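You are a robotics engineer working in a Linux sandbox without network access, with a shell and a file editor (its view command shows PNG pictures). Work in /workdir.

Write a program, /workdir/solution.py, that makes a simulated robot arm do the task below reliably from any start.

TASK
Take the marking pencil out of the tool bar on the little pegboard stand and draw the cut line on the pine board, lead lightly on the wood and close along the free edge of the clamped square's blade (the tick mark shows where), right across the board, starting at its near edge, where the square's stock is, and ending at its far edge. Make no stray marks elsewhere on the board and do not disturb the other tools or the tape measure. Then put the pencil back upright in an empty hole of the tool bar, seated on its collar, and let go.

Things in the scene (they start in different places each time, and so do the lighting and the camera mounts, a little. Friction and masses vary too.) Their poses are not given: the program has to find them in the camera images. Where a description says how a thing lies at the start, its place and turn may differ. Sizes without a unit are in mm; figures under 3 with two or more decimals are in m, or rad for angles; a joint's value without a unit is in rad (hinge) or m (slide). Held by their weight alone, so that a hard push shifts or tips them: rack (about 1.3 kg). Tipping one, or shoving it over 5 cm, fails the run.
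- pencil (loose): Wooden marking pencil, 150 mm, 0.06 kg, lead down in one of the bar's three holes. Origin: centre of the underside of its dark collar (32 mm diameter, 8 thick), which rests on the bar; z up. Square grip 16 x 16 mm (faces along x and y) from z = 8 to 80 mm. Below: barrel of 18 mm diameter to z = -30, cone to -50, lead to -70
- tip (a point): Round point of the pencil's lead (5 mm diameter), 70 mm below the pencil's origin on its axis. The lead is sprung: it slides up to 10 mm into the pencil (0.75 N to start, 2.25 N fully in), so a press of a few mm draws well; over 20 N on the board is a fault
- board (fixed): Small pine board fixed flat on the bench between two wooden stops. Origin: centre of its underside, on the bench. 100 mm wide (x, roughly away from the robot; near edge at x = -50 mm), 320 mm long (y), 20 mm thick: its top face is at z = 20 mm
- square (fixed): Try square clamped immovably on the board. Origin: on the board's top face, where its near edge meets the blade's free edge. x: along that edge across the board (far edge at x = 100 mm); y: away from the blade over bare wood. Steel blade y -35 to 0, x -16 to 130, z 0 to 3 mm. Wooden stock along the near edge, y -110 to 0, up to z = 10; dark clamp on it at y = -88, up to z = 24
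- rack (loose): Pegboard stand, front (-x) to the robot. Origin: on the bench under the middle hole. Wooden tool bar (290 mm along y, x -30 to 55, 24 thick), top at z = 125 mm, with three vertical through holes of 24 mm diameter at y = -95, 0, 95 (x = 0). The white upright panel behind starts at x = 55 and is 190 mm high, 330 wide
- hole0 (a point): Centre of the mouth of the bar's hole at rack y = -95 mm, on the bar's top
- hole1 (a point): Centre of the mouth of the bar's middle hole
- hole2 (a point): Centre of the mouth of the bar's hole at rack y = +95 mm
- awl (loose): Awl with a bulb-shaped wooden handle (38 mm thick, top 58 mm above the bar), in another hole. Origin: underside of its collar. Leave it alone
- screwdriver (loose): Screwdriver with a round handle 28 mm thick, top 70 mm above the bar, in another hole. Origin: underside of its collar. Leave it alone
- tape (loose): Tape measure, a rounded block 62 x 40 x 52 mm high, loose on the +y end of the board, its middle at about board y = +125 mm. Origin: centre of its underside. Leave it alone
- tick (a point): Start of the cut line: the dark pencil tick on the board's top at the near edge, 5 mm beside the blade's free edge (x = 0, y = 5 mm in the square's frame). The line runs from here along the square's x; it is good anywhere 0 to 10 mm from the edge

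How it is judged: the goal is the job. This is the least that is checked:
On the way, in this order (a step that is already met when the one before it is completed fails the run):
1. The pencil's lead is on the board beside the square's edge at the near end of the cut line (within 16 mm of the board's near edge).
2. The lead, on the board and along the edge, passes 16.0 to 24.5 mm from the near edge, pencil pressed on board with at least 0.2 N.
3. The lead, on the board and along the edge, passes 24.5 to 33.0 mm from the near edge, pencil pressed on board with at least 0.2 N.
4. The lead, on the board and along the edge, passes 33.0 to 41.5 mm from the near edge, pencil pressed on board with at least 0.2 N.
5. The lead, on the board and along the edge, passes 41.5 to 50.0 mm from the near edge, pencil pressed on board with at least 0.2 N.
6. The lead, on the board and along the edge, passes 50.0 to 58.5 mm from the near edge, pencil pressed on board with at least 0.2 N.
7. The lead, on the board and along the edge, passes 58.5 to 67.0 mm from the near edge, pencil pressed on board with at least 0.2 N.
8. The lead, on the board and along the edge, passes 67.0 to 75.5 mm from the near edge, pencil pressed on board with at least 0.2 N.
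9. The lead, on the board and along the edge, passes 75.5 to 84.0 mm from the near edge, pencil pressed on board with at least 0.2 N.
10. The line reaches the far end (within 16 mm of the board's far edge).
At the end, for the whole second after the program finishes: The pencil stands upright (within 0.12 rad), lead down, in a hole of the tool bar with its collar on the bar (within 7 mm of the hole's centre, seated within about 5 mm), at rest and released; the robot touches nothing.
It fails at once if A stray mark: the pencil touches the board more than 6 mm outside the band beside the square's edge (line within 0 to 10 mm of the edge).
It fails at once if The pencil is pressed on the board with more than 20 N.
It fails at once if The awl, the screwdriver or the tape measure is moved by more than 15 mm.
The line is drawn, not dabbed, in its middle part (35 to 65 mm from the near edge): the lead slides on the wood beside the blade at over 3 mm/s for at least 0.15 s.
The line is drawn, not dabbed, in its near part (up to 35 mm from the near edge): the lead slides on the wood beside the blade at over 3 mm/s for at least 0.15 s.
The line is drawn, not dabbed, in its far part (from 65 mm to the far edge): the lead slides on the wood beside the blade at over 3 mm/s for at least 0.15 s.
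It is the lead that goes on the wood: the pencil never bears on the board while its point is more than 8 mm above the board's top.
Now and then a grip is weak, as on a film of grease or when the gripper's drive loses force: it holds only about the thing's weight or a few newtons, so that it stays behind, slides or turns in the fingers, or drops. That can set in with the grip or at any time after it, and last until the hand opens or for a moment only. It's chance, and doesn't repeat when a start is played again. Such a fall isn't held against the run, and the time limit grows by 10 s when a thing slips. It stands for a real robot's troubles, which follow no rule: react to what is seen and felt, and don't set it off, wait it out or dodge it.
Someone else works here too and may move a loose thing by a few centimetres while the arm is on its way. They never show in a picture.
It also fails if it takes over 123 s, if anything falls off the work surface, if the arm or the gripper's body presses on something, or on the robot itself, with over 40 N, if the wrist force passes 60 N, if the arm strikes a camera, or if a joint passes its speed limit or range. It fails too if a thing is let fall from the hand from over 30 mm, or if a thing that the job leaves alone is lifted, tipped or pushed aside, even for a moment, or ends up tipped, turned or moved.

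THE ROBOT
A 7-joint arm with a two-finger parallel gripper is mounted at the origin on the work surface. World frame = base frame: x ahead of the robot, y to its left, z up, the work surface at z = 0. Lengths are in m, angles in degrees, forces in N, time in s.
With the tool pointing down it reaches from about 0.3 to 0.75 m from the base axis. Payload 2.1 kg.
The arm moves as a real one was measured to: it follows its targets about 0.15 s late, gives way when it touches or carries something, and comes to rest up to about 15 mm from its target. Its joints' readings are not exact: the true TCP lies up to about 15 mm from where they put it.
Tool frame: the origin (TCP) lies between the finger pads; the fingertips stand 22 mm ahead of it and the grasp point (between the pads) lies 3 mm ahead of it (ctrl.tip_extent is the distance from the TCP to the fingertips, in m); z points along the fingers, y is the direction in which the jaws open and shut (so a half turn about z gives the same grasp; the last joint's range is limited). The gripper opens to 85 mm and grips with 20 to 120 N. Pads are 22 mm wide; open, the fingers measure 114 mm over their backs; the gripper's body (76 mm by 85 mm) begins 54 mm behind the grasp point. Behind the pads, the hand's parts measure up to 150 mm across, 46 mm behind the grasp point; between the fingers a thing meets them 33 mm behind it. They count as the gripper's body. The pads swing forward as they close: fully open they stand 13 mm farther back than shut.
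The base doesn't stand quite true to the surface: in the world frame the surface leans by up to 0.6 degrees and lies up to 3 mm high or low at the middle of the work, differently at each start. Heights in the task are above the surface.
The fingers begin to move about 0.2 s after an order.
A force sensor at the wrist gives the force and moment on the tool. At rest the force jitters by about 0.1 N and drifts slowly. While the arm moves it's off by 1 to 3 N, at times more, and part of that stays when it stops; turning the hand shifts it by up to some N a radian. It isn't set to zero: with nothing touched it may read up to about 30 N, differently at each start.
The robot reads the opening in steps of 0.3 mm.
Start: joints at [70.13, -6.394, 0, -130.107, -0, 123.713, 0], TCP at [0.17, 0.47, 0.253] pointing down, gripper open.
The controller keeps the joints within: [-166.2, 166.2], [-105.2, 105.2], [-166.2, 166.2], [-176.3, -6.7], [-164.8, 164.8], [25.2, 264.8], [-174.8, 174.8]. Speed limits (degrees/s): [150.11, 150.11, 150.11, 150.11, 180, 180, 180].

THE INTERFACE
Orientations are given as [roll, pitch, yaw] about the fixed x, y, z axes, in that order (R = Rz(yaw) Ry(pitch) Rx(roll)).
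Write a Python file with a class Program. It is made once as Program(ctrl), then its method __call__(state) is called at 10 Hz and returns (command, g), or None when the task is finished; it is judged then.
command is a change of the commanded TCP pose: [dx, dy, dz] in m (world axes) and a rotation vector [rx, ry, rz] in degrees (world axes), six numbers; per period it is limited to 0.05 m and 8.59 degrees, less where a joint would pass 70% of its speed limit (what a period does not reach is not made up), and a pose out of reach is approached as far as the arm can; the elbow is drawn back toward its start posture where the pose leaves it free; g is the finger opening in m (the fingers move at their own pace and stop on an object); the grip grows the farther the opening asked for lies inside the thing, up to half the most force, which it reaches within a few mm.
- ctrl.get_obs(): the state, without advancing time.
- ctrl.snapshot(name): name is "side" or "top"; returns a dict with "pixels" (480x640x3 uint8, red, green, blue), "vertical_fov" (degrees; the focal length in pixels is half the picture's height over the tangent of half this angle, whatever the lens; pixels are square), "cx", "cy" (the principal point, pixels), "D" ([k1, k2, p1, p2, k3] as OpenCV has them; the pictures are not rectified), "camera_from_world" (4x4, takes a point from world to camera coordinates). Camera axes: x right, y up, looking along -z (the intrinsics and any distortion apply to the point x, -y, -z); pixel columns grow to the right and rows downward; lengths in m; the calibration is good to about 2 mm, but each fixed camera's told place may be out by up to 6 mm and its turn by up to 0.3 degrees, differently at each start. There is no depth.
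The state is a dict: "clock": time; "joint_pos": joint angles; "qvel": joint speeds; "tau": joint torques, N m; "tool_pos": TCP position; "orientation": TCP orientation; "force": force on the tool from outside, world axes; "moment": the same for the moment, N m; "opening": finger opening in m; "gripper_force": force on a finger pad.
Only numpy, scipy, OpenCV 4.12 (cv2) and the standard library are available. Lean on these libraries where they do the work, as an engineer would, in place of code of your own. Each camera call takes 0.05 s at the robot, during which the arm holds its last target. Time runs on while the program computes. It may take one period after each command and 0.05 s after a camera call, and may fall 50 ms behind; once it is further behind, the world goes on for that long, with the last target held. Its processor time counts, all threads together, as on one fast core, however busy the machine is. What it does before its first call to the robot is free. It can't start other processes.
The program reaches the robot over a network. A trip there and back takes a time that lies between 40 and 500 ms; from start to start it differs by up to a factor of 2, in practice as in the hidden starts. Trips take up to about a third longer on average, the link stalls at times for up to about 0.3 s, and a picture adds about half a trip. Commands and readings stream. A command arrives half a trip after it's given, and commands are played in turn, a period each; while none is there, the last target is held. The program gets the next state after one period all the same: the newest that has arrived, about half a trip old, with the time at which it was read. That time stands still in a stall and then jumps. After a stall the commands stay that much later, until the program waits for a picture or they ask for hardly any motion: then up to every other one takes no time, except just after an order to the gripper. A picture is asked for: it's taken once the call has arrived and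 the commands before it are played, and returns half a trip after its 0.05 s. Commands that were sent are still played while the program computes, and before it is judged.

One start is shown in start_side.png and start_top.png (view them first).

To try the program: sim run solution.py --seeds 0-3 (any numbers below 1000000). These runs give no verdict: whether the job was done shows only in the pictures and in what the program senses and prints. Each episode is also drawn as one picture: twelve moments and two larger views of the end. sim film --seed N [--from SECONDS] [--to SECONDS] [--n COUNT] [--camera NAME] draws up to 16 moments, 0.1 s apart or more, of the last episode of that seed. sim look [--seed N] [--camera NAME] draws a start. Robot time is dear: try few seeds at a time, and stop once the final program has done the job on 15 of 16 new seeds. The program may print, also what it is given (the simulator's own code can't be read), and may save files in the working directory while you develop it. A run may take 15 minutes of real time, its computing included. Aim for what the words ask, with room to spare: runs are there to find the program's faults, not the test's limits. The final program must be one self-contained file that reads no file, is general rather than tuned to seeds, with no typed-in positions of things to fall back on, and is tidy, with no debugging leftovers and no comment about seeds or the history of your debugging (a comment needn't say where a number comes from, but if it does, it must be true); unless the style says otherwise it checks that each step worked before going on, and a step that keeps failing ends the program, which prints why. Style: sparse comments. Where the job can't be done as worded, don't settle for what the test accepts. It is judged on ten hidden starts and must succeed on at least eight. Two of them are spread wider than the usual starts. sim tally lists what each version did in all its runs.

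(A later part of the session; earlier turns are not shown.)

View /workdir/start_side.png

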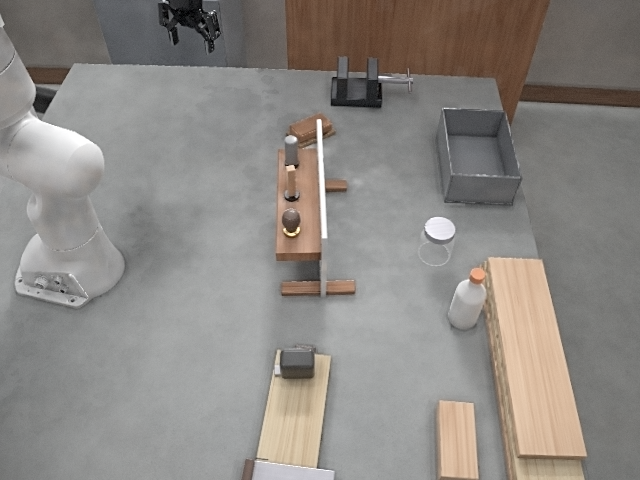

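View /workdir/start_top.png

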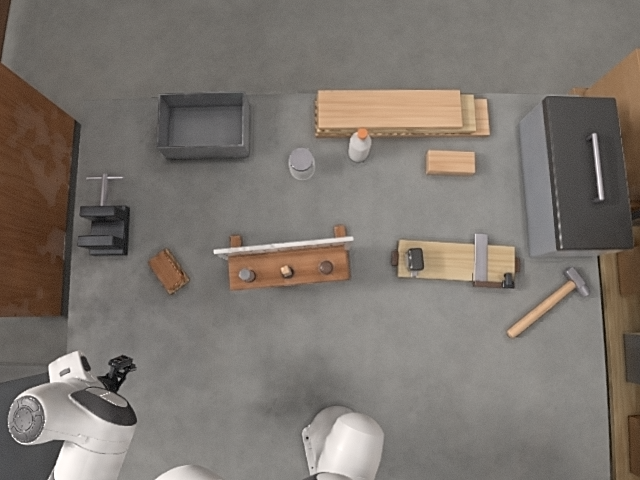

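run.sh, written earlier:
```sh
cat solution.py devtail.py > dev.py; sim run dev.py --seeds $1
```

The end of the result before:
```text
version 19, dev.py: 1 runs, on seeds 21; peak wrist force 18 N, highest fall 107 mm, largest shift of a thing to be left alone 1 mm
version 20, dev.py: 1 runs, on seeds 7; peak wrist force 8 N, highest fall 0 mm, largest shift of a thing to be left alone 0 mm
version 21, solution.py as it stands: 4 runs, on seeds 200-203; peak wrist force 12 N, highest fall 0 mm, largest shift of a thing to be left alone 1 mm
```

```bash
cd /workdir && sim run solution.py --seeds 204-207; sim tally | tail -1
```

```text
seed 204: ran (92.77 s, 1.29 s of it while the program computed)
  peaks (forces smoothed over 0.04 s; joint_speed as a share of its limit): {'wrist_N': 8.3, 'joint_speed': 0.39}
  printed:
    [ 16.5 s] the grip is weak: gripping again
    [ 20.6 s] the grip is weak: gripping again
    [ 24.7 s] the grip is weak: gripping again
    [ 70.2 s] line from 3 to 97 mm across the board, 4.1 to 6.3 mm from the blade, pressing 1.1 to 2.2 N
    [ 72.7 s] after the line the lead is seen 0.6 mm from its reckoned place
    [ 91.3 s] done: the line is drawn and the pencil is back in the bar
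seed 205: ran (67.37 s, 1.32 s of it while the program computed)
  peaks (forces smoothed over 0.04 s; joint_speed as a share of its limit): {'wrist_N': 10.54, 'joint_speed': 0.4}
  printed:
    [ 44.9 s] line from 4 to 100 mm across the board, 4.4 to 6.5 mm from the blade, pressing 0.3 to 1.9 N
    [ 47.5 s] after the line the lead is seen 1.0 mm from its reckoned place
    [ 66.0 s] done: the line is drawn and the pencil is back in the bar
seed 206: ran (66.81 s, 1.23 s of it while the program computed)
  peaks (forces smoothed over 0.04 s; joint_speed as a share of its limit): {'wrist_N': 8.82, 'joint_speed': 0.29}
  printed:
    [ 44.8 s] line from 4 to 98 mm across the board, 4.3 to 6.5 mm from the blade, pressing 1.3 to 2.1 N
    [ 47.5 s] after the line the lead is seen 1.1 mm from its reckoned place
    [ 65.4 s] done: the line is drawn and the pencil is back in the bar
seed 207: ran (66.52 s, 1.3 s of it while the program computed)
  peaks (forces smoothed over 0.04 s; joint_speed as a share of its limit): {'wrist_N': 9.04, 'joint_speed': 0.28}
  printed:
    [ 44.0 s] line from 3 to 97 mm across the board, 4.1 to 6.3 mm from the blade, pressing 1.1 to 2.0 N
    [ 46.6 s] after the line the lead is seen 0.6 mm from its reckoned place
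    [ 65.1 s] done: the line is drawn and the pencil is back in the bar
seed 204 drawn, picture: /workdir/pics/film_48_204.png
seed 205 drawn, picture: /workdir/pics/film_48_205.png
seed 206 drawn, picture: /workdir/pics/film_48_206.png
seed 207 drawn, picture: /workdir/pics/film_48_207.png
4 run
version 21, solution.py as it stands: 8 runs, on seeds 200-207; peak wrist force 12 N, highest fall 0 mm, largest shift of a thing to be left alone 3 mm
```

```bash
cd /workdir && sh run.sh 204 | tee o.txt; H=$(grep -o 'ID [0-9a-f]*' o.txt | cut -c4-); python3 - $H <<'E'
import pickle,sys,numpy as np
np.set_printoptions(precision=1,suppress=True,linewidth=200)
d=pickle.load(open(f'/workdir/data/r_{sys.argv[1]}.pkl','rb'))
f0=np.array(d['L'][0]['force'])
for s in d['L']:
    if 14<s['clock']<26: print(f"{s['clock']:.2f} grip {s['grip']*1e3:.0f} open {s['opening']*1e3:.1f} gf {s['gripper_force']:.1f}",np.array(s['tool_pos'])*1e3,np.array(s['force'])-f0)
E
```

```text
seed 204: ran (66.07 s, 1.12 s of it while the program computed)
  peaks (forces smoothed over 0.04 s; joint_speed as a share of its limit): {'wrist_N': 6.86, 'joint_speed': 0.39}
  printed:
         0.8 survey 0.518 [ 3.4  0.  23.8] [578.8 270.1 -31.3] [ 554.2 -293.   -97.6]
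         6.1 fingers [-5.1  3.1  3.2] 1.144
         9.4 offset [-3.1 19.3 -8.5]
        15.8 closed 0.015 60.894
        23.8 ball [9.3 0.  6.9] 2.235
        28.8 touch 0.002 [ 8.3 -5.6  1.5]
        31.6 ball [-1.5  0.   0.7] 2.064
        31.6 ball error [-1.5 -0.5  0. ]
        44.0 stroke end
    [ 44.0 s] line from 3 to 97 mm across the board, 4.0 to 6.4 mm from the blade, pressing 1.2 to 2.0 N
        46.5 ball [-0.1  0.  -0.1] 2.195
        46.5 ball error [-0.1  0.1  0. ]
    [ 46.5 s] after the line the lead is seen 0.1 mm from its reckoned place
        51.7 ball [-2.9  0.  -0.5] 2.170
        60.8 seat [ 0.9  0.5 -0.2] [-0.4  0.1  4.3]
        64.6 final 0.948
    [ 64.6 s] done: the line is drawn and the pencil is back in the bar
    ID b4b52c
seed 204 drawn, picture: /workdir/pics/film_49_204.png
1 run
14.06 grip 55 open 54.9 gf 0.0 [584.8 345.5 200.1] [-0.1  0.   0.4]
14.13 grip 55 open 54.9 gf 0.0 [584.8 345.5 197.2] [-0.1  0.1  0.3]
14.26 grip 55 open 54.9 gf 0.0 [584.9 345.7 193.9] [-0.2  0.1 -0.4]
14.35 grip 55 open 54.9 gf 0.0 [585.  345.8 193.4] [0.2 0.2 0.3]
14.44 grip 0 open 54.9 gf 0.0 [585.1 345.9 193.5] [0.3 0.  0.4]
15.02 grip 0 open 54.9 gf 0.0 [585.2 345.9 193.5] [0.1 0.  0. ]
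15.12 grip 0 open 54.9 gf 0.0 [585.2 345.9 193.5] [0.2 0.  0. ]
15.22 grip 0 open 54.9 gf 0.0 [585.2 345.9 193.5] [0.2 0.2 0.1]
15.31 grip 0 open 54.9 gf 0.0 [585.2 345.9 193.5] [0.1 0.3 0.2]
15.41 grip 0 open 51.5 gf 0.0 [585.2 345.9 193.5] [-0.   0.1  0. ]
15.51 grip 0 open 36.6 gf 0.0 [585.2 345.9 193.5] [0.2 0.1 0.1]
15.62 grip 0 open 20.3 gf 0.3 [585.3 346.2 193.6] [-0.1  0.6  0.7]
15.72 grip 0 open 15.3 gf 60.8 [584.6 348.5 193.5] [-0.4  0.3 -0.7]
15.82 grip 0 open 15.3 gf 60.9 [584.6 348.1 193.3] [-0.1 -0.2  0.2]
15.88 grip 0 open 15.3 gf 60.9 [584.7 348.  193.3] [ 0.1 -0.1 -0.1]
16.02 grip 0 open 15.3 gf 60.9 [584.7 347.9 193.3] [ 0.1 -0.1 -0.1]
16.12 grip 0 open 15.3 gf 60.9 [584.7 347.9 193.3] [ 0.1 -0.2 -0.2]
16.21 grip 0 open 15.3 gf 60.9 [584.7 347.9 193.3] [ 0.  -0.2  0. ]
16.31 grip 0 open 15.3 gf 60.9 [584.7 348.  193.3] [ 0.1 -0.2 -0.8]
16.42 grip 0 open 15.3 gf 60.9 [585.  348.1 194.8] [-0.1  0.3 -1. ]
16.52 grip 0 open 15.3 gf 60.9 [585.1 348.2 199.3] [-0.2 -0.6 -1. ]
16.61 grip 0 open 15.3 gf 60.9 [585.  348.1 205.7] [-0.1  0.  -1.1]
16.73 grip 0 open 15.3 gf 60.9 [584.7 347.9 214.4] [-0.2  0.  -0.4]
16.82 grip 0 open 15.3 gf 60.9 [584.4 347.8 220.4] [-0.1  0.2 -1.3]
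16.93 grip 0 open 15.3 gf 60.9 [584.3 347.7 226.6] [ 0.5 -0.  -1. ]
17.02 grip 0 open 15.3 gf 60.9 [584.2 347.6 232. ] [ 0.6 -0.1 -0.5]
17.12 grip 0 open 15.3 gf 60.9 [584.1 347.6 237.1] [-0.5 -0.5 -0.9]
17.22 grip 0 open 15.3 gf 60.9 [584.  347.4 242. ] [ 0.6  0.5 -0.6]
17.32 grip 0 open 15.3 gf 60.9 [583.7 347.1 247.1] [ 1.   0.  -0.3]
17.42 grip 0 open 15.3 gf 60.9 [583.4 346.8 249.3] [ 0.2 -0.1 -0.8]
17.52 grip 0 open 15.3 gf 60.9 [583.3 346.6 250.1] [ 0.1 -0.1 -1. ]
17.62 grip 0 open 15.3 gf 60.9 [583.5 346.7 252.4] [ 0.1 -0.2 -1.9]
17.73 grip 0 open 15.3 gf 60.9 [583.9 346.9 258.1] [ 0.5  0.9 -1.6]
17.82 grip 0 open 15.3 gf 60.9 [584.  347.  267.2] [ 0.5  0.3 -1.3]
17.90 grip 0 open 15.3 gf 60.9 [583.9 346.9 275.7] [-0.5 -0.1 -0.9]
18.02 grip 0 open 15.3 gf 60.9 [583.5 346.7 289.2] [ 0.5  0.8 -0.5]
18.11 grip 0 open 15.3 gf 60.9 [583.  346.4 297.5] [ 0.5 -0.1 -0.4]
18.21 grip 0 open 15.3 gf 60.9 [582.8 346.2 302.9] [ 0.   0.4 -0.6]
18.32 grip 0 open 15.3 gf 60.9 [582.7 346.2 305.3] [ 0.3 -0.3 -0.2]
18.42 grip 0 open 15.3 gf 60.9 [582.6 346.4 305.5] [ 0.9 -0.3 -0.5]
18.51 grip 0 open 15.3 gf 60.9 [579.3 347.4 304.5] [ 2.1 -0.5 -0.6]
18.59 grip 0 open 15.3 gf 61.0 [570.6 349.2 303. ] [ 1.2  0.1 -0.7]
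18.73 grip 0 open 15.3 gf 61.0 [547.3 353.7 302.1] [ 1.3 -0.3 -0.9]
18.82 grip 0 open 15.3 gf 61.0 [526.1 357.  302.4] [ 1.5  0.1 -1.2]
18.93 grip 0 open 15.3 gf 61.0 [499.5 357.4 302.6] [ 0.7  1.1 -1.3]
18.98 grip 0 open 15.3 gf 61.0 [487.1 354.4 302.6] [-0.9  1.9 -1. ]
19.12 grip 0 open 15.3 gf 61.0 [466.1 337.2 301.3] [-0.3  1.4 -2.8]
19.22 grip 0 open 15.3 gf 61.0 [458.6 320.7 299.8] [-0.6 -0.5 -0.8]
19.32 grip 0 open 15.3 gf 61.0 [455.4 298.1 298.1] [-0.6  0.1 -0.7]
19.43 grip 0 open 15.3 gf 61.0 [455.6 269.8 296.3] [ 0.3  0.7 -1.4]
19.52 grip 0 open 15.3 gf 61.0 [455.9 245.9 294.8] [ 0.6  0.9 -0.9]
19.62 grip 0 open 15.3 gf 61.0 [455.1 219.4 293.2] [ 1.8  0.6 -1.3]
19.70 grip 0 open 15.3 gf 61.0 [454.1 201.8 292.2] [ 1.  -0.8 -0.4]
19.82 grip 0 open 15.3 gf 61.0 [452.4 173.6 290.7] [ 0. -0. -1.]
19.91 grip 0 open 15.3 gf 61.0 [451.6 154.  289.7] [ 0.5 -0.4  0.2]
20.02 grip 0 open 15.3 gf 61.0 [450.6 125.4 288. ] [ 1.1 -0.1  0.4]
20.10 grip 0 open 15.3 gf 61.0 [450.4 107.  287. ] [-0.4 -1.  -1.7]
20.21 grip 0 open 15.3 gf 61.0 [451.3  81.2 285.9] [ 0.5 -1.1 -1.5]
20.32 grip 0 open 15.3 gf 61.0 [454.9  54.2 284.8] [ 0.8  0.1 -0. ]
20.43 grip 0 open 15.3 gf 61.0 [459.5  31.7 284.2] [-0.3  0.5 -1.2]
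20.52 grip 0 open 15.3 gf 61.0 [465.2  10.  283.2] [-0.3 -0.5 -0.3]
20.62 grip 0 open 15.3 gf 61.0 [472.8 -11.1 281.3] [-1.  -0.8 -0.8]
20.73 grip 0 open 15.3 gf 61.0 [483.  -32.2 279.5] [ 0.8  1.1 -1.3]
20.82 grip 0 open 15.3 gf 61.0 [492.9 -52.2 277.6] [ 0.1  0.8 -1.7]
20.92 grip 0 open 15.3 gf 61.0 [503.  -74.7 275.5] [0.8 0.2 0.3]
21.02 grip 0 open 15.3 gf 61.0 [513.  -99.2 273.7] [ 0.4 -1.1 -0.4]
21.12 grip 0 open 15.3 gf 61.0 [ 521.9 -121.8  272.6] [ 0.2  0.6 -0.3]
21.23 grip 0 open 15.3 gf 61.0 [ 530.5 -144.5  271.8] [-0.  -0.5 -0.7]
21.32 grip 0 open 15.3 gf 61.0 [ 538.4 -165.4  271. ] [ 0.5  0.2 -2.3]
21.43 grip 0 open 15.3 gf 61.0 [ 547.7 -190.3  269.8] [-0.8 -0.6 -1.4]
21.52 grip 0 open 15.3 gf 61.0 [ 556.3 -212.4  268.4] [-1.7  0.9 -1.3]
21.62 grip 0 open 15.3 gf 60.9 [ 565.2 -233.6  266.8] [-0.4  0.5 -0.7]
21.73 grip 0 open 15.3 gf 60.9 [ 573.9 -254.5  264.4] [ 0.6 -1.2  0.3]
21.82 grip 0 open 15.3 gf 60.9 [ 581.3 -274.6  258.9] [ 0.1  0.1 -0.4]
21.93 grip 0 open 15.3 gf 60.9 [ 587.4 -292.5  248.8] [-0.4 -0.6 -0.6]
22.02 grip 0 open 15.3 gf 60.9 [ 592.1 -307.5  235.4] [ 0.  -0.1 -0.2]
22.12 grip 0 open 15.3 gf 60.9 [ 595.5 -317.8  221.7] [ 1.3 -1.  -0.4]
22.20 grip 0 open 15.3 gf 60.9 [ 597.1 -322.3  212.5] [ 0.8 -0.9 -0.9]
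22.32 grip 0 open 15.3 gf 60.9 [ 598.4 -325.5  202.9] [ 0.6  0.  -2.4]
22.43 grip 0 open 15.3 gf 60.9 [ 599.1 -325.9  201.6] [-0.1 -0.1 -1.1]
22.52 grip 0 open 15.3 gf 61.0 [ 600.7 -325.9  203. ] [ 0.2  0.  -0.5]
22.62 grip 0 open 15.3 gf 61.0 [ 601.7 -325.7  203.6] [ 0.3 -0.2 -0.4]
22.73 grip 0 open 15.3 gf 61.0 [ 601.9 -325.4  203.2] [ 0.1 -0.4 -0.6]
22.82 grip 0 open 15.3 gf 61.0 [ 601.9 -325.2  202.7] [ 0.  -0.1 -0.7]
22.93 grip 0 open 15.3 gf 61.0 [ 602.1 -325.   202.4] [ 0.  -0.1 -0.6]
23.02 grip 0 open 15.3 gf 61.0 [ 602.4 -324.8  202.3] [-0.1 -0.2 -0.5]
23.12 grip 0 open 15.3 gf 61.0 [ 602.7 -324.7  202.2] [-0.1 -0.  -0.9]
23.22 grip 0 open 15.3 gf 61.0 [ 602.8 -324.7  202.1] [ 0.2 -0.  -0.8]
23.32 grip 0 open 15.3 gf 61.0 [ 603.  -324.8  202. ] [ 0.  -0.  -0.7]
23.90 grip 0 open 15.3 gf 61.0 [ 603.5 -325.1  201.6] [-0.1 -0.1 -0.9]
24.01 grip 0 open 15.3 gf 61.0 [ 603.6 -325.1  201.6] [ 0.   0.1 -0.8]
24.11 grip 0 open 15.3 gf 61.0 [ 603.6 -325.   201.6] [-0.1 -0.1 -0.7]
24.21 grip 0 open 15.3 gf 61.0 [ 603.6 -325.2  201.7] [-0.1  0.1 -0.8]
24.31 grip 0 open 15.3 gf 61.0 [ 603.5 -325.6  201.9] [ 0.1 -0.1 -0.7]
24.41 grip 0 open 15.3 gf 61.0 [ 603.5 -325.8  202.4] [ 0.2 -0.4 -0.6]
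24.51 grip 0 open 15.3 gf 61.0 [ 602.2 -324.7  201.9] [ 0.3 -0.2 -1.1]
24.61 grip 0 open 15.3 gf 61.0 [ 599.8 -322.7  200.4] [ 0.2 -0.1 -0.2]
24.69 grip 0 open 15.3 gf 61.0 [ 597.7 -321.   199. ] [ 0.5 -0.6 -0.9]
24.79 grip 0 open 15.3 gf 61.0 [ 596.  -319.6  197.9] [ 0.5  0.1 -0.9]
24.89 grip 0 open 15.3 gf 61.0 [ 595.5 -318.9  197.2] [ 0.3 -0.4 -0.8]
25.01 grip 0 open 15.3 gf 61.0 [ 595.4 -318.1  196. ] [ 0.1 -0.3 -0.6]
25.11 grip 0 open 15.3 gf 61.0 [ 595.3 -316.8  194.2] [ 0.2  0.1 -0.5]
25.19 grip 0 open 15.3 gf 61.0 [ 595.1 -315.2  192.1] [-0.2  0.4 -0.1]
25.30 grip 0 open 15.3 gf 61.0 [ 594.9 -312.6  188.8] [-0.4  0.3 -0.8]
25.41 grip 0 open 15.3 gf 61.0 [ 595.1 -310.3  185.4] [ 0.   0.1 -0.9]
25.51 grip 0 open 15.3 gf 61.0 [ 595.4 -308.8  182.2] [ 0.4  0.1 -0.7]
25.61 grip 0 open 15.3 gf 61.0 [ 595.7 -307.5  179. ] [ 0.2  0.  -1.3]
25.70 grip 0 open 15.3 gf 61.0 [ 596.1 -306.2  176. ] [ 0.2 -0.8 -0.8]
25.80 grip 0 open 15.3 gf 61.0 [ 596.6 -304.7  172.9] [ 0.2  0.2 -0.7]
25.89 grip 0 open 15.3 gf 61.0 [ 597.  -303.3  170. ] [ 0.1  0.2 -0.6]
25.99 grip 0 open 15.3 gf 61.0 [ 597.4 -302.3  167.3] [ 0.4 -0.2 -0.9]
```

```bash
cd /workdir && python3 - <<'E'
import pickle,glob,numpy as np
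for f in sorted(glob.glob('data/r_*')):
    d=pickle.load(open(f,'rb')); L=d['L']
    if 'grip' not in L[0]: continue
    bad=[i for i,s in enumerate(L) if s['grip']==0 and .012<s['opening']<.019 and s['gripper_force']<45 and i>3 and abs(L[i-2]['opening']-s['opening'])<.004]
    if bad:
        print(f,len(bad))
        print('  '+' '.join(f"{s['clock']:.1f}:{s['opening']*1e3:.1f}/{s['gripper_force']:.0f}/z{s['tool_pos'][2]*1e3:.0f}" for s in L[max(0,bad[0]-8):bad[0]+60]))
E
sim film --seed 200 --from 14.5 --to 24 --n 16
```

```text
data/r_0020be.pkl 105
  71.2:15.3/59/z246 71.3:15.3/59/z251 71.4:15.3/59/z253 71.5:15.3/59/z253 71.6:15.3/59/z256 71.7:15.3/59/z261 71.8:15.3/59/z270 71.8:15.3/59/z275 72.0:15.6/43/z289 72.0:15.9/14/z295 72.2:15.9/13/z303 72.3:15.9/13/z305 72.4:15.9/13/z305 72.5:15.9/13/z304 72.6:15.9/13/z301 72.7:15.9/13/z300 72.8:15.9/13/z300 72.9:15.9/13/z300 73.0:15.9/13/z299 73.1:15.9/13/z298 73.2:15.9/13/z296 73.3:15.9/13/z294 73.4:15.9/13/z293 73.5:15.9/13/z291 73.6:15.9/13/z290 73.7:15.9/13/z289 73.8:15.9/13/z288 73.9:15.9/13/z287 74.0:15.9/13/z286 74.1:15.9/13/z285 74.2:15.9/13/z284 74.3:15.9/13/z283 74.4:15.9/13/z281 74.5:15.9/13/z278 74.6:15.9/13/z276 74.7:15.9/13/z274 74.8:15.9/13/z272 74.9:15.9/13/z271 75.0:15.9/13/z269 75.1:15.9/13/z267 75.2:15.9/13/z260 75.3:15.9/13/z247 75.4:15.9/13/z232 75.5:15.9/13/z219 75.6:15.9/13/z208 75.7:15.9/13/z203 75.8:15.9/13/z203 75.9:15.9/13/z203 76.0:15.9/13/z204 76.1:15.9/13/z203 76.2:15.9/13/z203 76.3:15.9/13/z203 76.4:15.9/13/z203 76.5:15.9/13/z202 76.6:15.9/13/z202 76.7:15.9/13/z202 77.4:15.9/13/z202 77.5:15.9/13/z202 77.6:15.9/13/z202 77.6:15.9/13/z202 77.8:15.9/13/z202 77.9:15.9/13/z202 78.0:15.9/13/z202 78.0:15.9/13/z202 78.2:15.9/13/z200 78.3:15.9/13/z198 78.4:15.9/13/z196 78.5:15.9/13/z195
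data/r_6aa53e.pkl 1
  18.1:15.3/58/z301 18.2:15.3/58/z303 18.3:15.3/58/z303 18.4:15.3/58/z301 18.5:15.3/58/z299 18.6:15.3/58/z298 18.7:15.3/58/z297 18.8:15.3/58/z298 18.9:15.9/21/z297 19.0:22.0/0/z296 19.1:22.0/0/z294 19.2:22.0/0/z292 19.3:6.1/0/z289 19.4:0.0/0/z285 19.5:0.0/0/z283 19.6:0.0/0/z282 19.7:0.0/0/z280 19.8:3.4/0/z277 19.9:16.9/0/z275 20.0:33.2/0/z274 20.1:43.4/0/z274 20.2:54.9/0/z275 20.3:54.9/0/z275 20.4:54.9/0/z275 20.5:54.9/0/z275 20.6:54.9/0/z275 20.7:54.9/0/z276 20.8:54.9/0/z276 20.9:54.9/0/z276 21.0:54.9/0/z277 21.1:54.9/0/z278 21.2:54.9/0/z278 21.3:54.9/0/z278 21.4:54.9/0/z278 21.5:54.9/0/z279 21.6:54.9/0/z279 21.7:54.9/0/z279 21.8:54.9/0/z279 21.9:54.9/0/z280 22.0:54.9/0/z280 22.1:54.9/0/z279 22.2:54.9/0/z279 22.3:54.9/0/z282 22.4:54.9/0/z284 22.5:54.9/0/z285 22.6:54.9/0/z285 22.7:54.9/0/z283 22.8:54.9/0/z281 22.9:54.9/0/z279 23.0:54.9/0/z278 23.1:54.9/0/z277 23.2:54.9/0/z277 23.3:54.9/0/z277 23.4:54.9/0/z277 23.5:54.9/0/z278 23.6:54.9/0/z278 23.7:54.9/0/z279 23.8:54.9/0/z279 25.4:54.9/0/z278 25.5:54.9/0/z278 25.6:54.9/0/z278 25.7:54.9/0/z278 25.8:54.9/0/z278 25.9:54.9/0/z277 26.0:54.9/0/z276 26.1:54.9/0/z277 26.2:54.9/0/z277 26.4:54.9/0/z278
data/r_7e3482.pkl 10
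  16.3:54.9/0/z193 16.4:54.9/0/z193 16.5:54.9/0/z193 16.6:45.4/0/z193 16.7:29.2/0/z193 16.8:15.3/61/z193 16.9:15.3/61/z193 17.0:15.3/64/z193 17.1:15.9/6/z193 17.2:15.9/3/z193 17.3:15.9/3/z193 17.4:15.9/3/z193 17.5:15.9/3/z193 17.6:15.9/3/z195 17.7:15.9/3/z199 17.8:15.9/3/z201 17.9:15.9/3/z201 18.0:15.9/3/z200 18.1:15.9/3/z198 18.1:15.9/3/z197 18.3:15.9/3/z195 18.4:15.9/3/z195 18.5:15.9/3/z195 18.6:15.9/3/z195 18.7:24.4/0/z195 18.8:38.0/0/z195 18.9:53.9/0/z195 19.0:54.9/0/z195 19.1:54.9/0/z195 19.2:54.9/0/z195 19.3:54.9/0/z195 19.4:54.9/0/z195 19.5:51.5/0/z195 19.6:36.6/0/z195 19.7:23.1/0/z195 19.8:15.3/58/z196 19.9:15.3/59/z196 20.0:15.3/59/z196 20.1:15.3/59/z196 20.2:15.3/59/z196 20.3:15.3/59/z196 20.4:15.3/59/z196 20.5:15.3/58/z196 20.6:15.3/58/z196 20.7:15.3/58/z200 20.8:15.3/58/z206 20.9:15.3/58/z214 21.0:15.3/58/z221 21.1:15.3/58/z225 21.2:15.3/58/z233 21.3:15.3/58/z239 21.4:15.3/58/z244 21.5:15.3/58/z248 21.6:15.3/58/z250 21.7:15.3/58/z251 21.8:15.3/58/z254 21.9:15.3/58/z260 22.0:15.3/58/z270 22.1:15.3/58/z281 22.2:15.3/58/z294 22.3:15.3/58/z302 22.4:15.3/58/z306 22.5:15.3/58/z308 22.6:15.3/58/z308 22.6:15.3/58/z307 22.8:15.3/58/z305 22.9:15.3/58/z304 23.0:15.3/58/z304
data/r_a51396.pkl 13
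  14.0:54.9/0/z191 14.1:54.9/0/z191 14.2:54.9/0/z191 14.3:46.8/0/z191 14.4:31.9/0/z191 14.5:21.7/0/z191 14.6:15.3/59/z191 14.7:15.3/59/z191 14.8:15.6/25/z191 14.9:15.9/5/z191 15.0:15.9/5/z191 15.1:15.9/5/z191 15.2:15.9/5/z191 15.3:15.9/5/z193 15.4:15.9/5/z198 15.5:15.9/4/z205 15.6:15.9/4/z212 15.7:15.9/5/z219 15.8:15.9/5/z225 15.9:15.6/5/z230 16.0:12.2/0/z235 16.1:0.0/0/z243
data/r_c7e123.pkl 1
  20.1:15.3/59/z273 20.2:15.3/59/z272 20.3:15.3/59/z270 20.4:15.3/59/z269 20.5:15.3/59/z267 20.6:15.3/59/z266 20.7:15.3/59/z264 20.8:15.3/59/z263 20.9:16.6/0/z257 21.0:22.0/0/z249 21.1:22.0/0/z235 21.2:20.7/0/z222 21.3:6.1/0/z210 21.4:0.0/0/z204 21.5:0.0/0/z201 21.6:0.0/0/z202 21.7:0.0/0/z203 21.8:2.4/0/z203 21.9:15.9/0/z203 22.0:30.8/0/z202 22.1:47.1/0/z202 22.2:54.9/0/z202 22.3:54.9/0/z202 22.4:54.9/0/z202 22.5:54.9/0/z202 22.6:54.9/0/z205 22.7:54.9/0/z213 22.8:54.9/0/z227 22.9:54.9/0/z244 23.0:54.9/0/z262 23.1:54.9/0/z277 23.2:54.9/0/z282 23.3:54.9/0/z283 23.4:54.9/0/z280 23.5:54.9/0/z277 23.6:54.9/0/z277 23.7:54.9/0/z278 23.8:54.9/0/z280 23.9:54.9/0/z281 24.0:54.9/0/z281 24.1:54.9/0/z281 24.2:54.9/0/z281 24.3:54.9/0/z281 24.4:54.9/0/z281 24.5:54.9/0/z281 24.6:54.9/0/z281 24.7:54.9/0/z282 24.8:54.9/0/z282 24.9:54.9/0/z282 25.0:54.9/0/z280 25.1:54.9/0/z280 25.2:54.9/0/z283 25.3:54.9/0/z285 25.4:54.9/0/z287 25.5:54.9/0/z287 25.6:54.9/0/z285 25.7:54.9/0/z283 25.8:54.9/0/z282 25.9:54.9/0/z280 26.0:54.9/0/z279 26.1:54.9/0/z278 26.2:54.9/0/z278 26.3:54.9/0/z279 26.4:54.9/0/z280 26.5:54.9/0/z280 26.6:54.9/0/z280 26.7:54.9/0/z280 28.5:54.9/0/z280
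picture: /workdir/pics/part_4_200.png
```

View /workdir/pics/part_4_200.png

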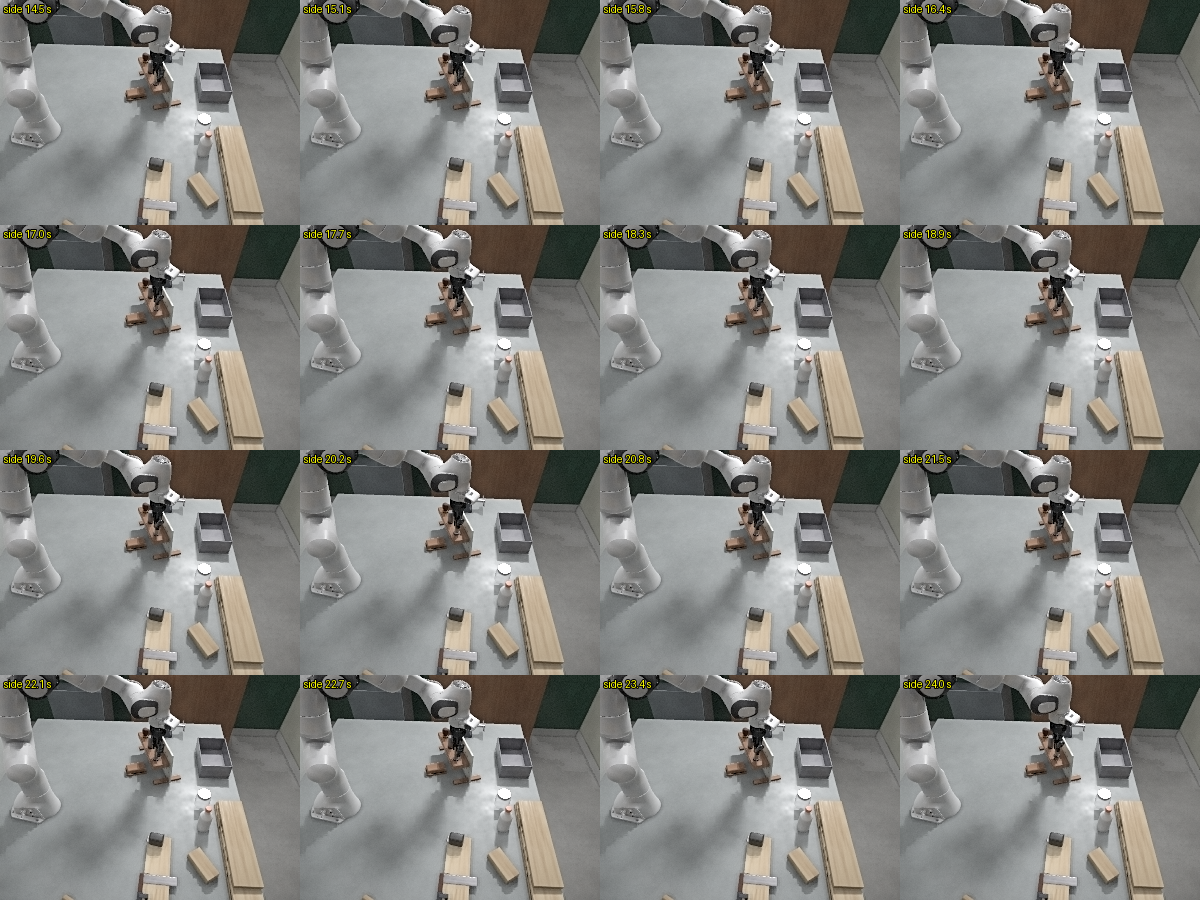

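```bash
cd /workdir && sim run solution.py --seeds 208-211
```

```text
seed 208: ran (66.38 s, 1.27 s of it while the program computed)
  peaks (forces smoothed over 0.04 s; joint_speed as a share of its limit): {'wrist_N': 8.81, 'joint_speed': 0.28}
  printed:
    [ 45.2 s] line from 4 to 97 mm across the board, 4.0 to 6.4 mm from the blade, pressing 1.1 to 2.1 N
    [ 47.8 s] after the line the lead is seen 1.1 mm from its reckoned place
    [ 65.0 s] done: the line is drawn and the pencil is back in the bar
seed 209: ran (67.71 s, 1.25 s of it while the program computed)
  peaks (forces smoothed over 0.04 s; joint_speed as a share of its limit): {'wrist_N': 9.39, 'joint_speed': 0.29}
  printed:
    [ 45.5 s] line from 4 to 98 mm across the board, 4.0 to 7.2 mm from the blade, pressing 1.1 to 2.0 N
    [ 48.0 s] after the line the lead is seen 0.7 mm from its reckoned place
    [ 66.3 s] done: the line is drawn and the pencil is back in the bar
seed 210: ran (68.51 s, 1.25 s of it while the program computed)
  peaks (forces smoothed over 0.04 s; joint_speed as a share of its limit): {'wrist_N': 8.71, 'joint_speed': 0.28}
  printed:
    [ 45.8 s] line from 4 to 99 mm across the board, 4.0 to 7.2 mm from the blade, pressing 1.3 to 2.0 N
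    [ 48.4 s] after the line the lead is seen 0.9 mm from its reckoned place
    [ 67.0 s] done: the line is drawn and the pencil is back in the bar
seed 211: ran (68.38 s, 1.24 s of it while the program computed)
  peaks (forces smoothed over 0.04 s; joint_speed as a share of its limit): {'wrist_N': 12.43, 'joint_speed': 0.29}
  printed:
    [ 46.0 s] line from 3 to 97 mm across the board, 4.4 to 6.4 mm from the blade, pressing 1.6 to 2.3 N
    [ 48.9 s] after the line the lead is seen 0.7 mm from its reckoned place
    [ 66.9 s] done: the line is drawn and the pencil is back in the bar
seed 208 drawn, picture: /workdir/pics/film_53_208.png
seed 209 drawn, picture: /workdir/pics/film_53_209.png
seed 210 drawn, picture: /workdir/pics/film_53_210.png
seed 211 drawn, picture: /workdir/pics/film_53_211.png
4 run
```

```bash
cd /workdir && sim run solution.py --seeds 212-215; sim tally | tail -3; ls pics | grep -E "_2[01][0-9]"
```

```text
seed 212: ran (66.43 s, 1.27 s of it while the program computed)
  peaks (forces smoothed over 0.04 s; joint_speed as a share of its limit): {'wrist_N': 9.32, 'joint_speed': 0.27}
  printed:
    [ 45.4 s] line from 5 to 98 mm across the board, 5.0 to 7.5 mm from the blade, pressing 1.4 to 2.2 N
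    [ 48.1 s] after the line the lead is seen 0.3 mm from its reckoned place
    [ 65.0 s] done: the line is drawn and the pencil is back in the bar
seed 213: ran (71.46 s, 1.23 s of it while the program computed)
  peaks (forces smoothed over 0.04 s; joint_speed as a share of its limit): {'wrist_N': 10.07, 'joint_speed': 0.27}
  printed:
    [ 47.5 s] line from 4 to 98 mm across the board, 3.6 to 7.5 mm from the blade, pressing 1.5 to 2.3 N
    [ 50.4 s] after the line the lead is seen 0.2 mm from its reckoned place
    [ 70.0 s] done: the line is drawn and the pencil is back in the bar
seed 214: ran (62.83 s, 1.23 s of it while the program computed)
  peaks (forces smoothed over 0.04 s; joint_speed as a share of its limit): {'wrist_N': 8.36, 'joint_speed': 0.23}
  printed:
    [ 42.2 s] line from 4 to 98 mm across the board, 4.3 to 6.9 mm from the blade, pressing 1.4 to 2.2 N
    [ 44.7 s] after the line the lead is seen 1.5 mm from its reckoned place
    [ 61.4 s] done: the line is drawn and the pencil is back in the bar
seed 215: ran (79.58 s, 1.4 s of it while the program computed)
  peaks (forces smoothed over 0.04 s; joint_speed as a share of its limit): {'wrist_N': 9.04, 'joint_speed': 0.3}
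  printed:
    [ 45.2 s] line from 3 to 97 mm across the board, 3.9 to 6.2 mm from the blade, pressing 1.3 to 2.1 N
    [ 48.0 s] after the line the lead is seen 0.7 mm from its reckoned place
    [ 78.1 s] done: the line is drawn and the pencil is back in the bar
seed 212 drawn, picture: /workdir/pics/film_57_212.png
seed 213 drawn, picture: /workdir/pics/film_57_213.png
seed 214 drawn, picture: /workdir/pics/film_57_214.png
seed 215 drawn, picture: /workdir/pics/film_57_215.png
4 run
version 20, dev.py: 1 runs, on seeds 7; peak wrist force 8 N, highest fall 0 mm, largest shift of a thing to be left alone 0 mm
version 21, solution.py as it stands: 16 runs, on seeds 200-215; peak wrist force 12 N, highest fall 0 mm, largest shift of a thing to be left alone 3 mm
version 22, dev.py: 1 runs, on seeds 204; peak wrist force 7 N, highest fall 0 mm, largest shift of a thing to be left alone 3 mm
film_44_200.png
film_44_201.png
film_44_202.png
film_44_203.png
film_48_204.png
film_48_205.png
film_48_206.png
film_48_207.png
film_49_204.png
film_53_208.png
film_53_209.png
film_53_210.png
film_53_211.png
film_57_212.png
film_57_213.png
film_57_214.png
film_57_215.png
part_4_200.png
```

```bash
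cd /workdir && python3 - <<'E'
import cv2,glob,numpy as np
T=[]
for f in sorted(glob.glob('pics/film_*_2[01][0-9].png'),key=lambda f:f[-7:]):
    if '_49_' in f: continue
    im=cv2.imread(f)[675:,600:][60:250,220:430]; im=cv2.resize(im,None,fx=2,fy=2,interpolation=cv2.INTER_CUBIC)
    cv2.putText(im,f[-7:-4],(5,25),0,.8,(0,255,255),2); T.append(im)
cv2.imwrite('m1.png',np.vstack([np.hstack(T[i:i+4]) for i in range(0,16,4)]))
E
sim film --seed 215 --from 52 --to 78 --n 16
```

View /workdir/m1.png

```text
picture: /workdir/pics/part_5_215.png
```

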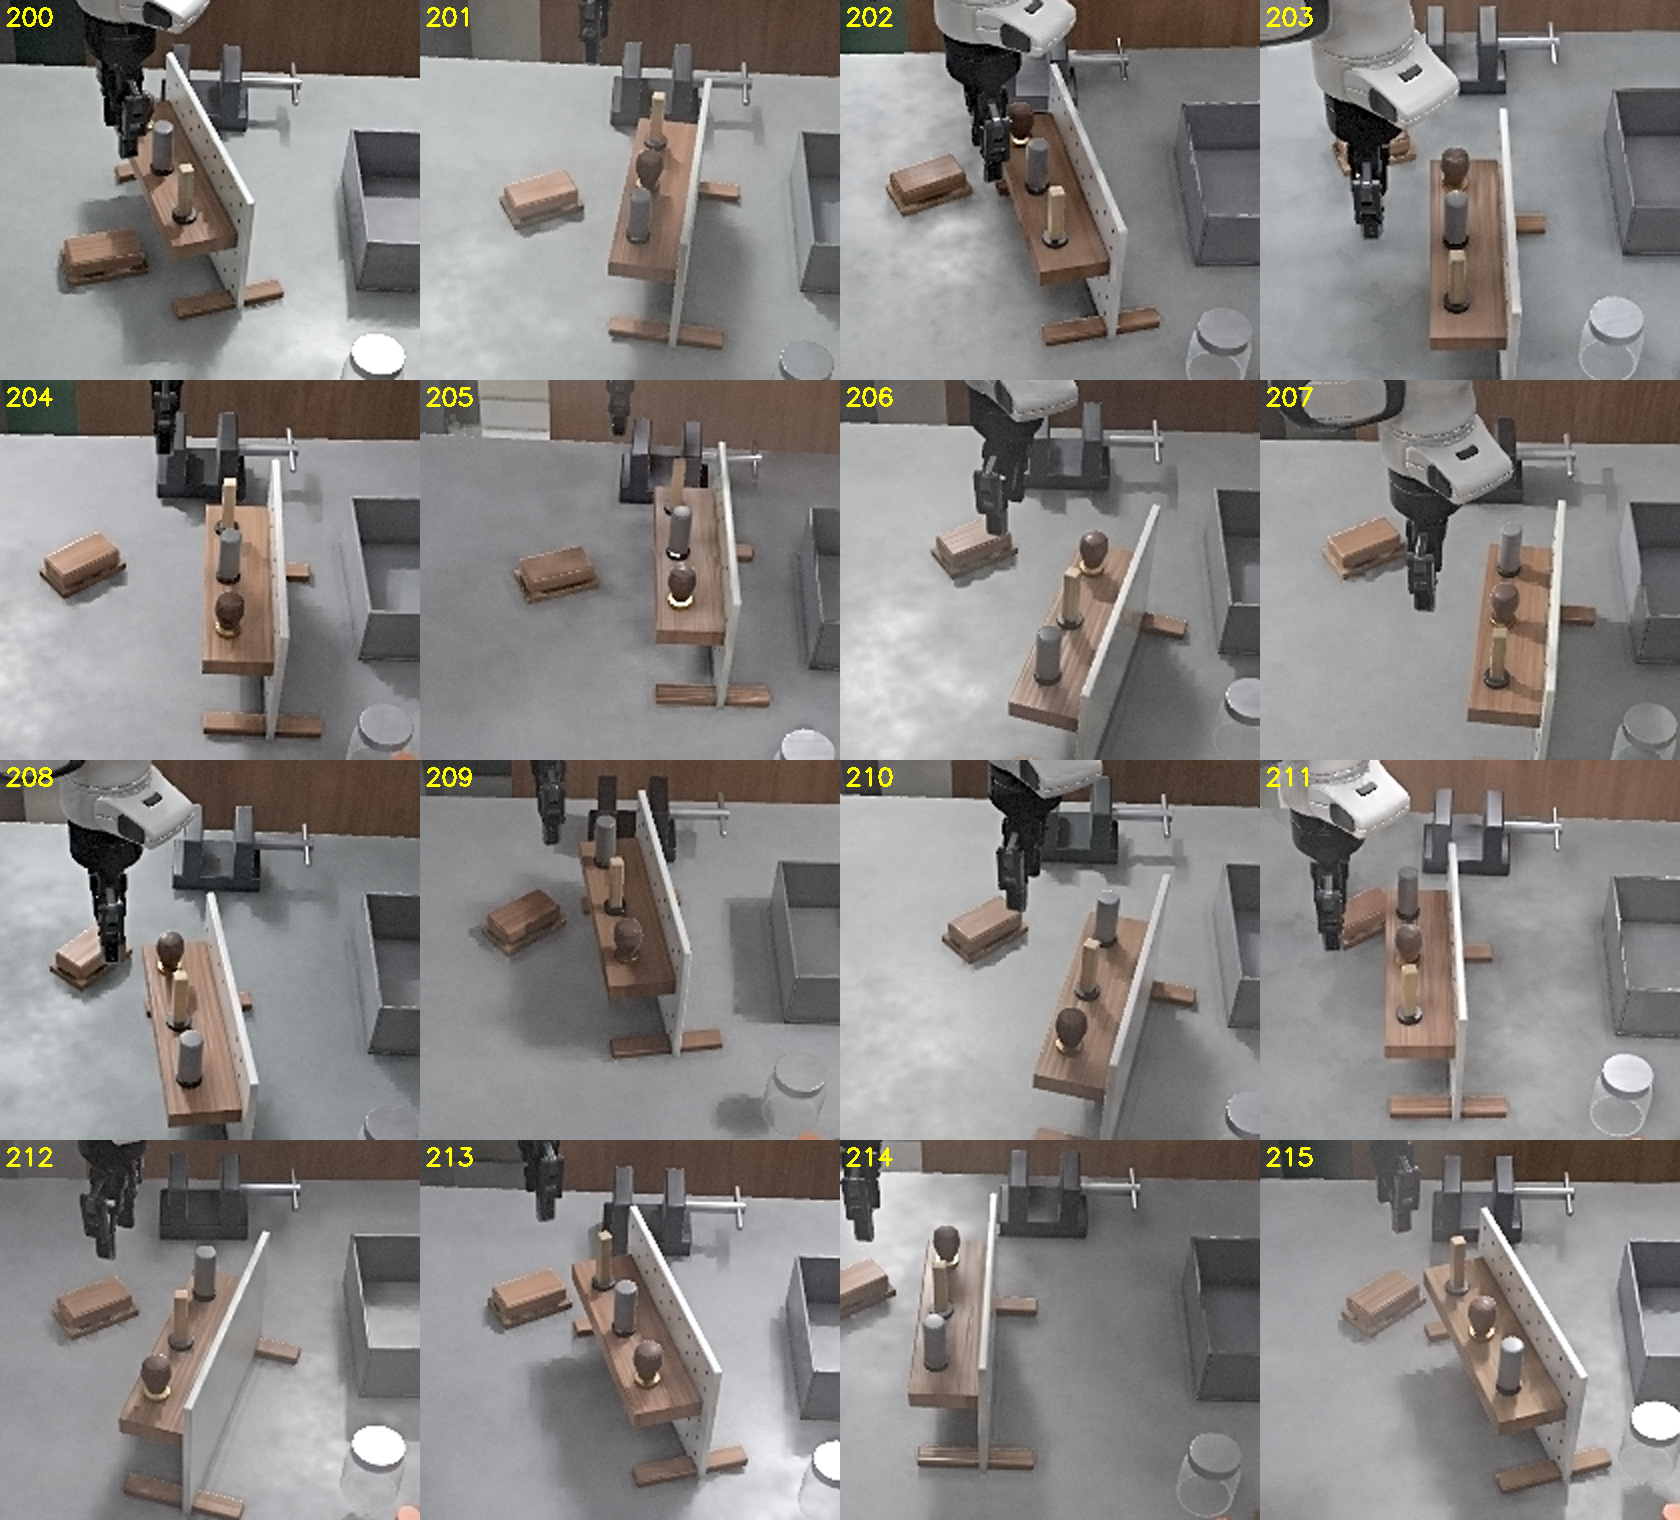

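View /workdir/pics/part_5_215.png

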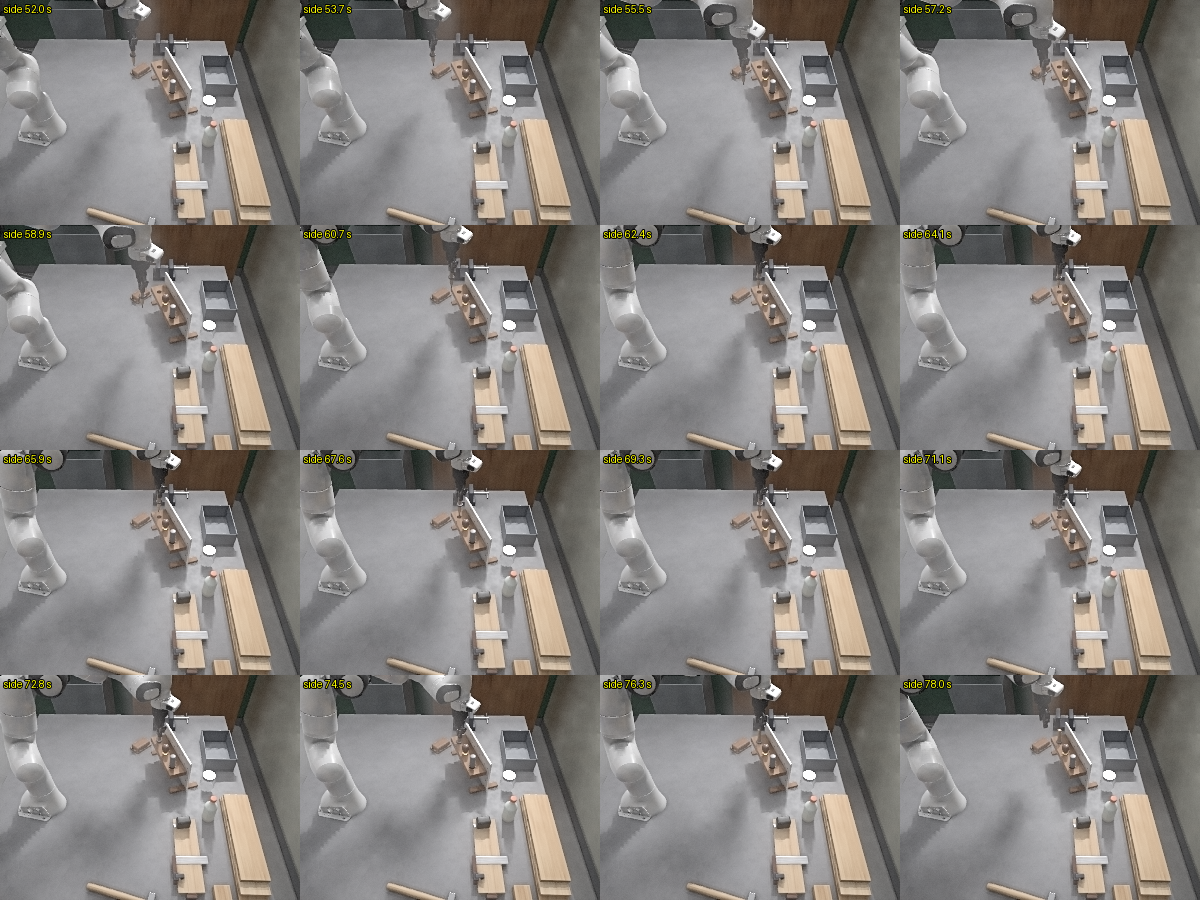

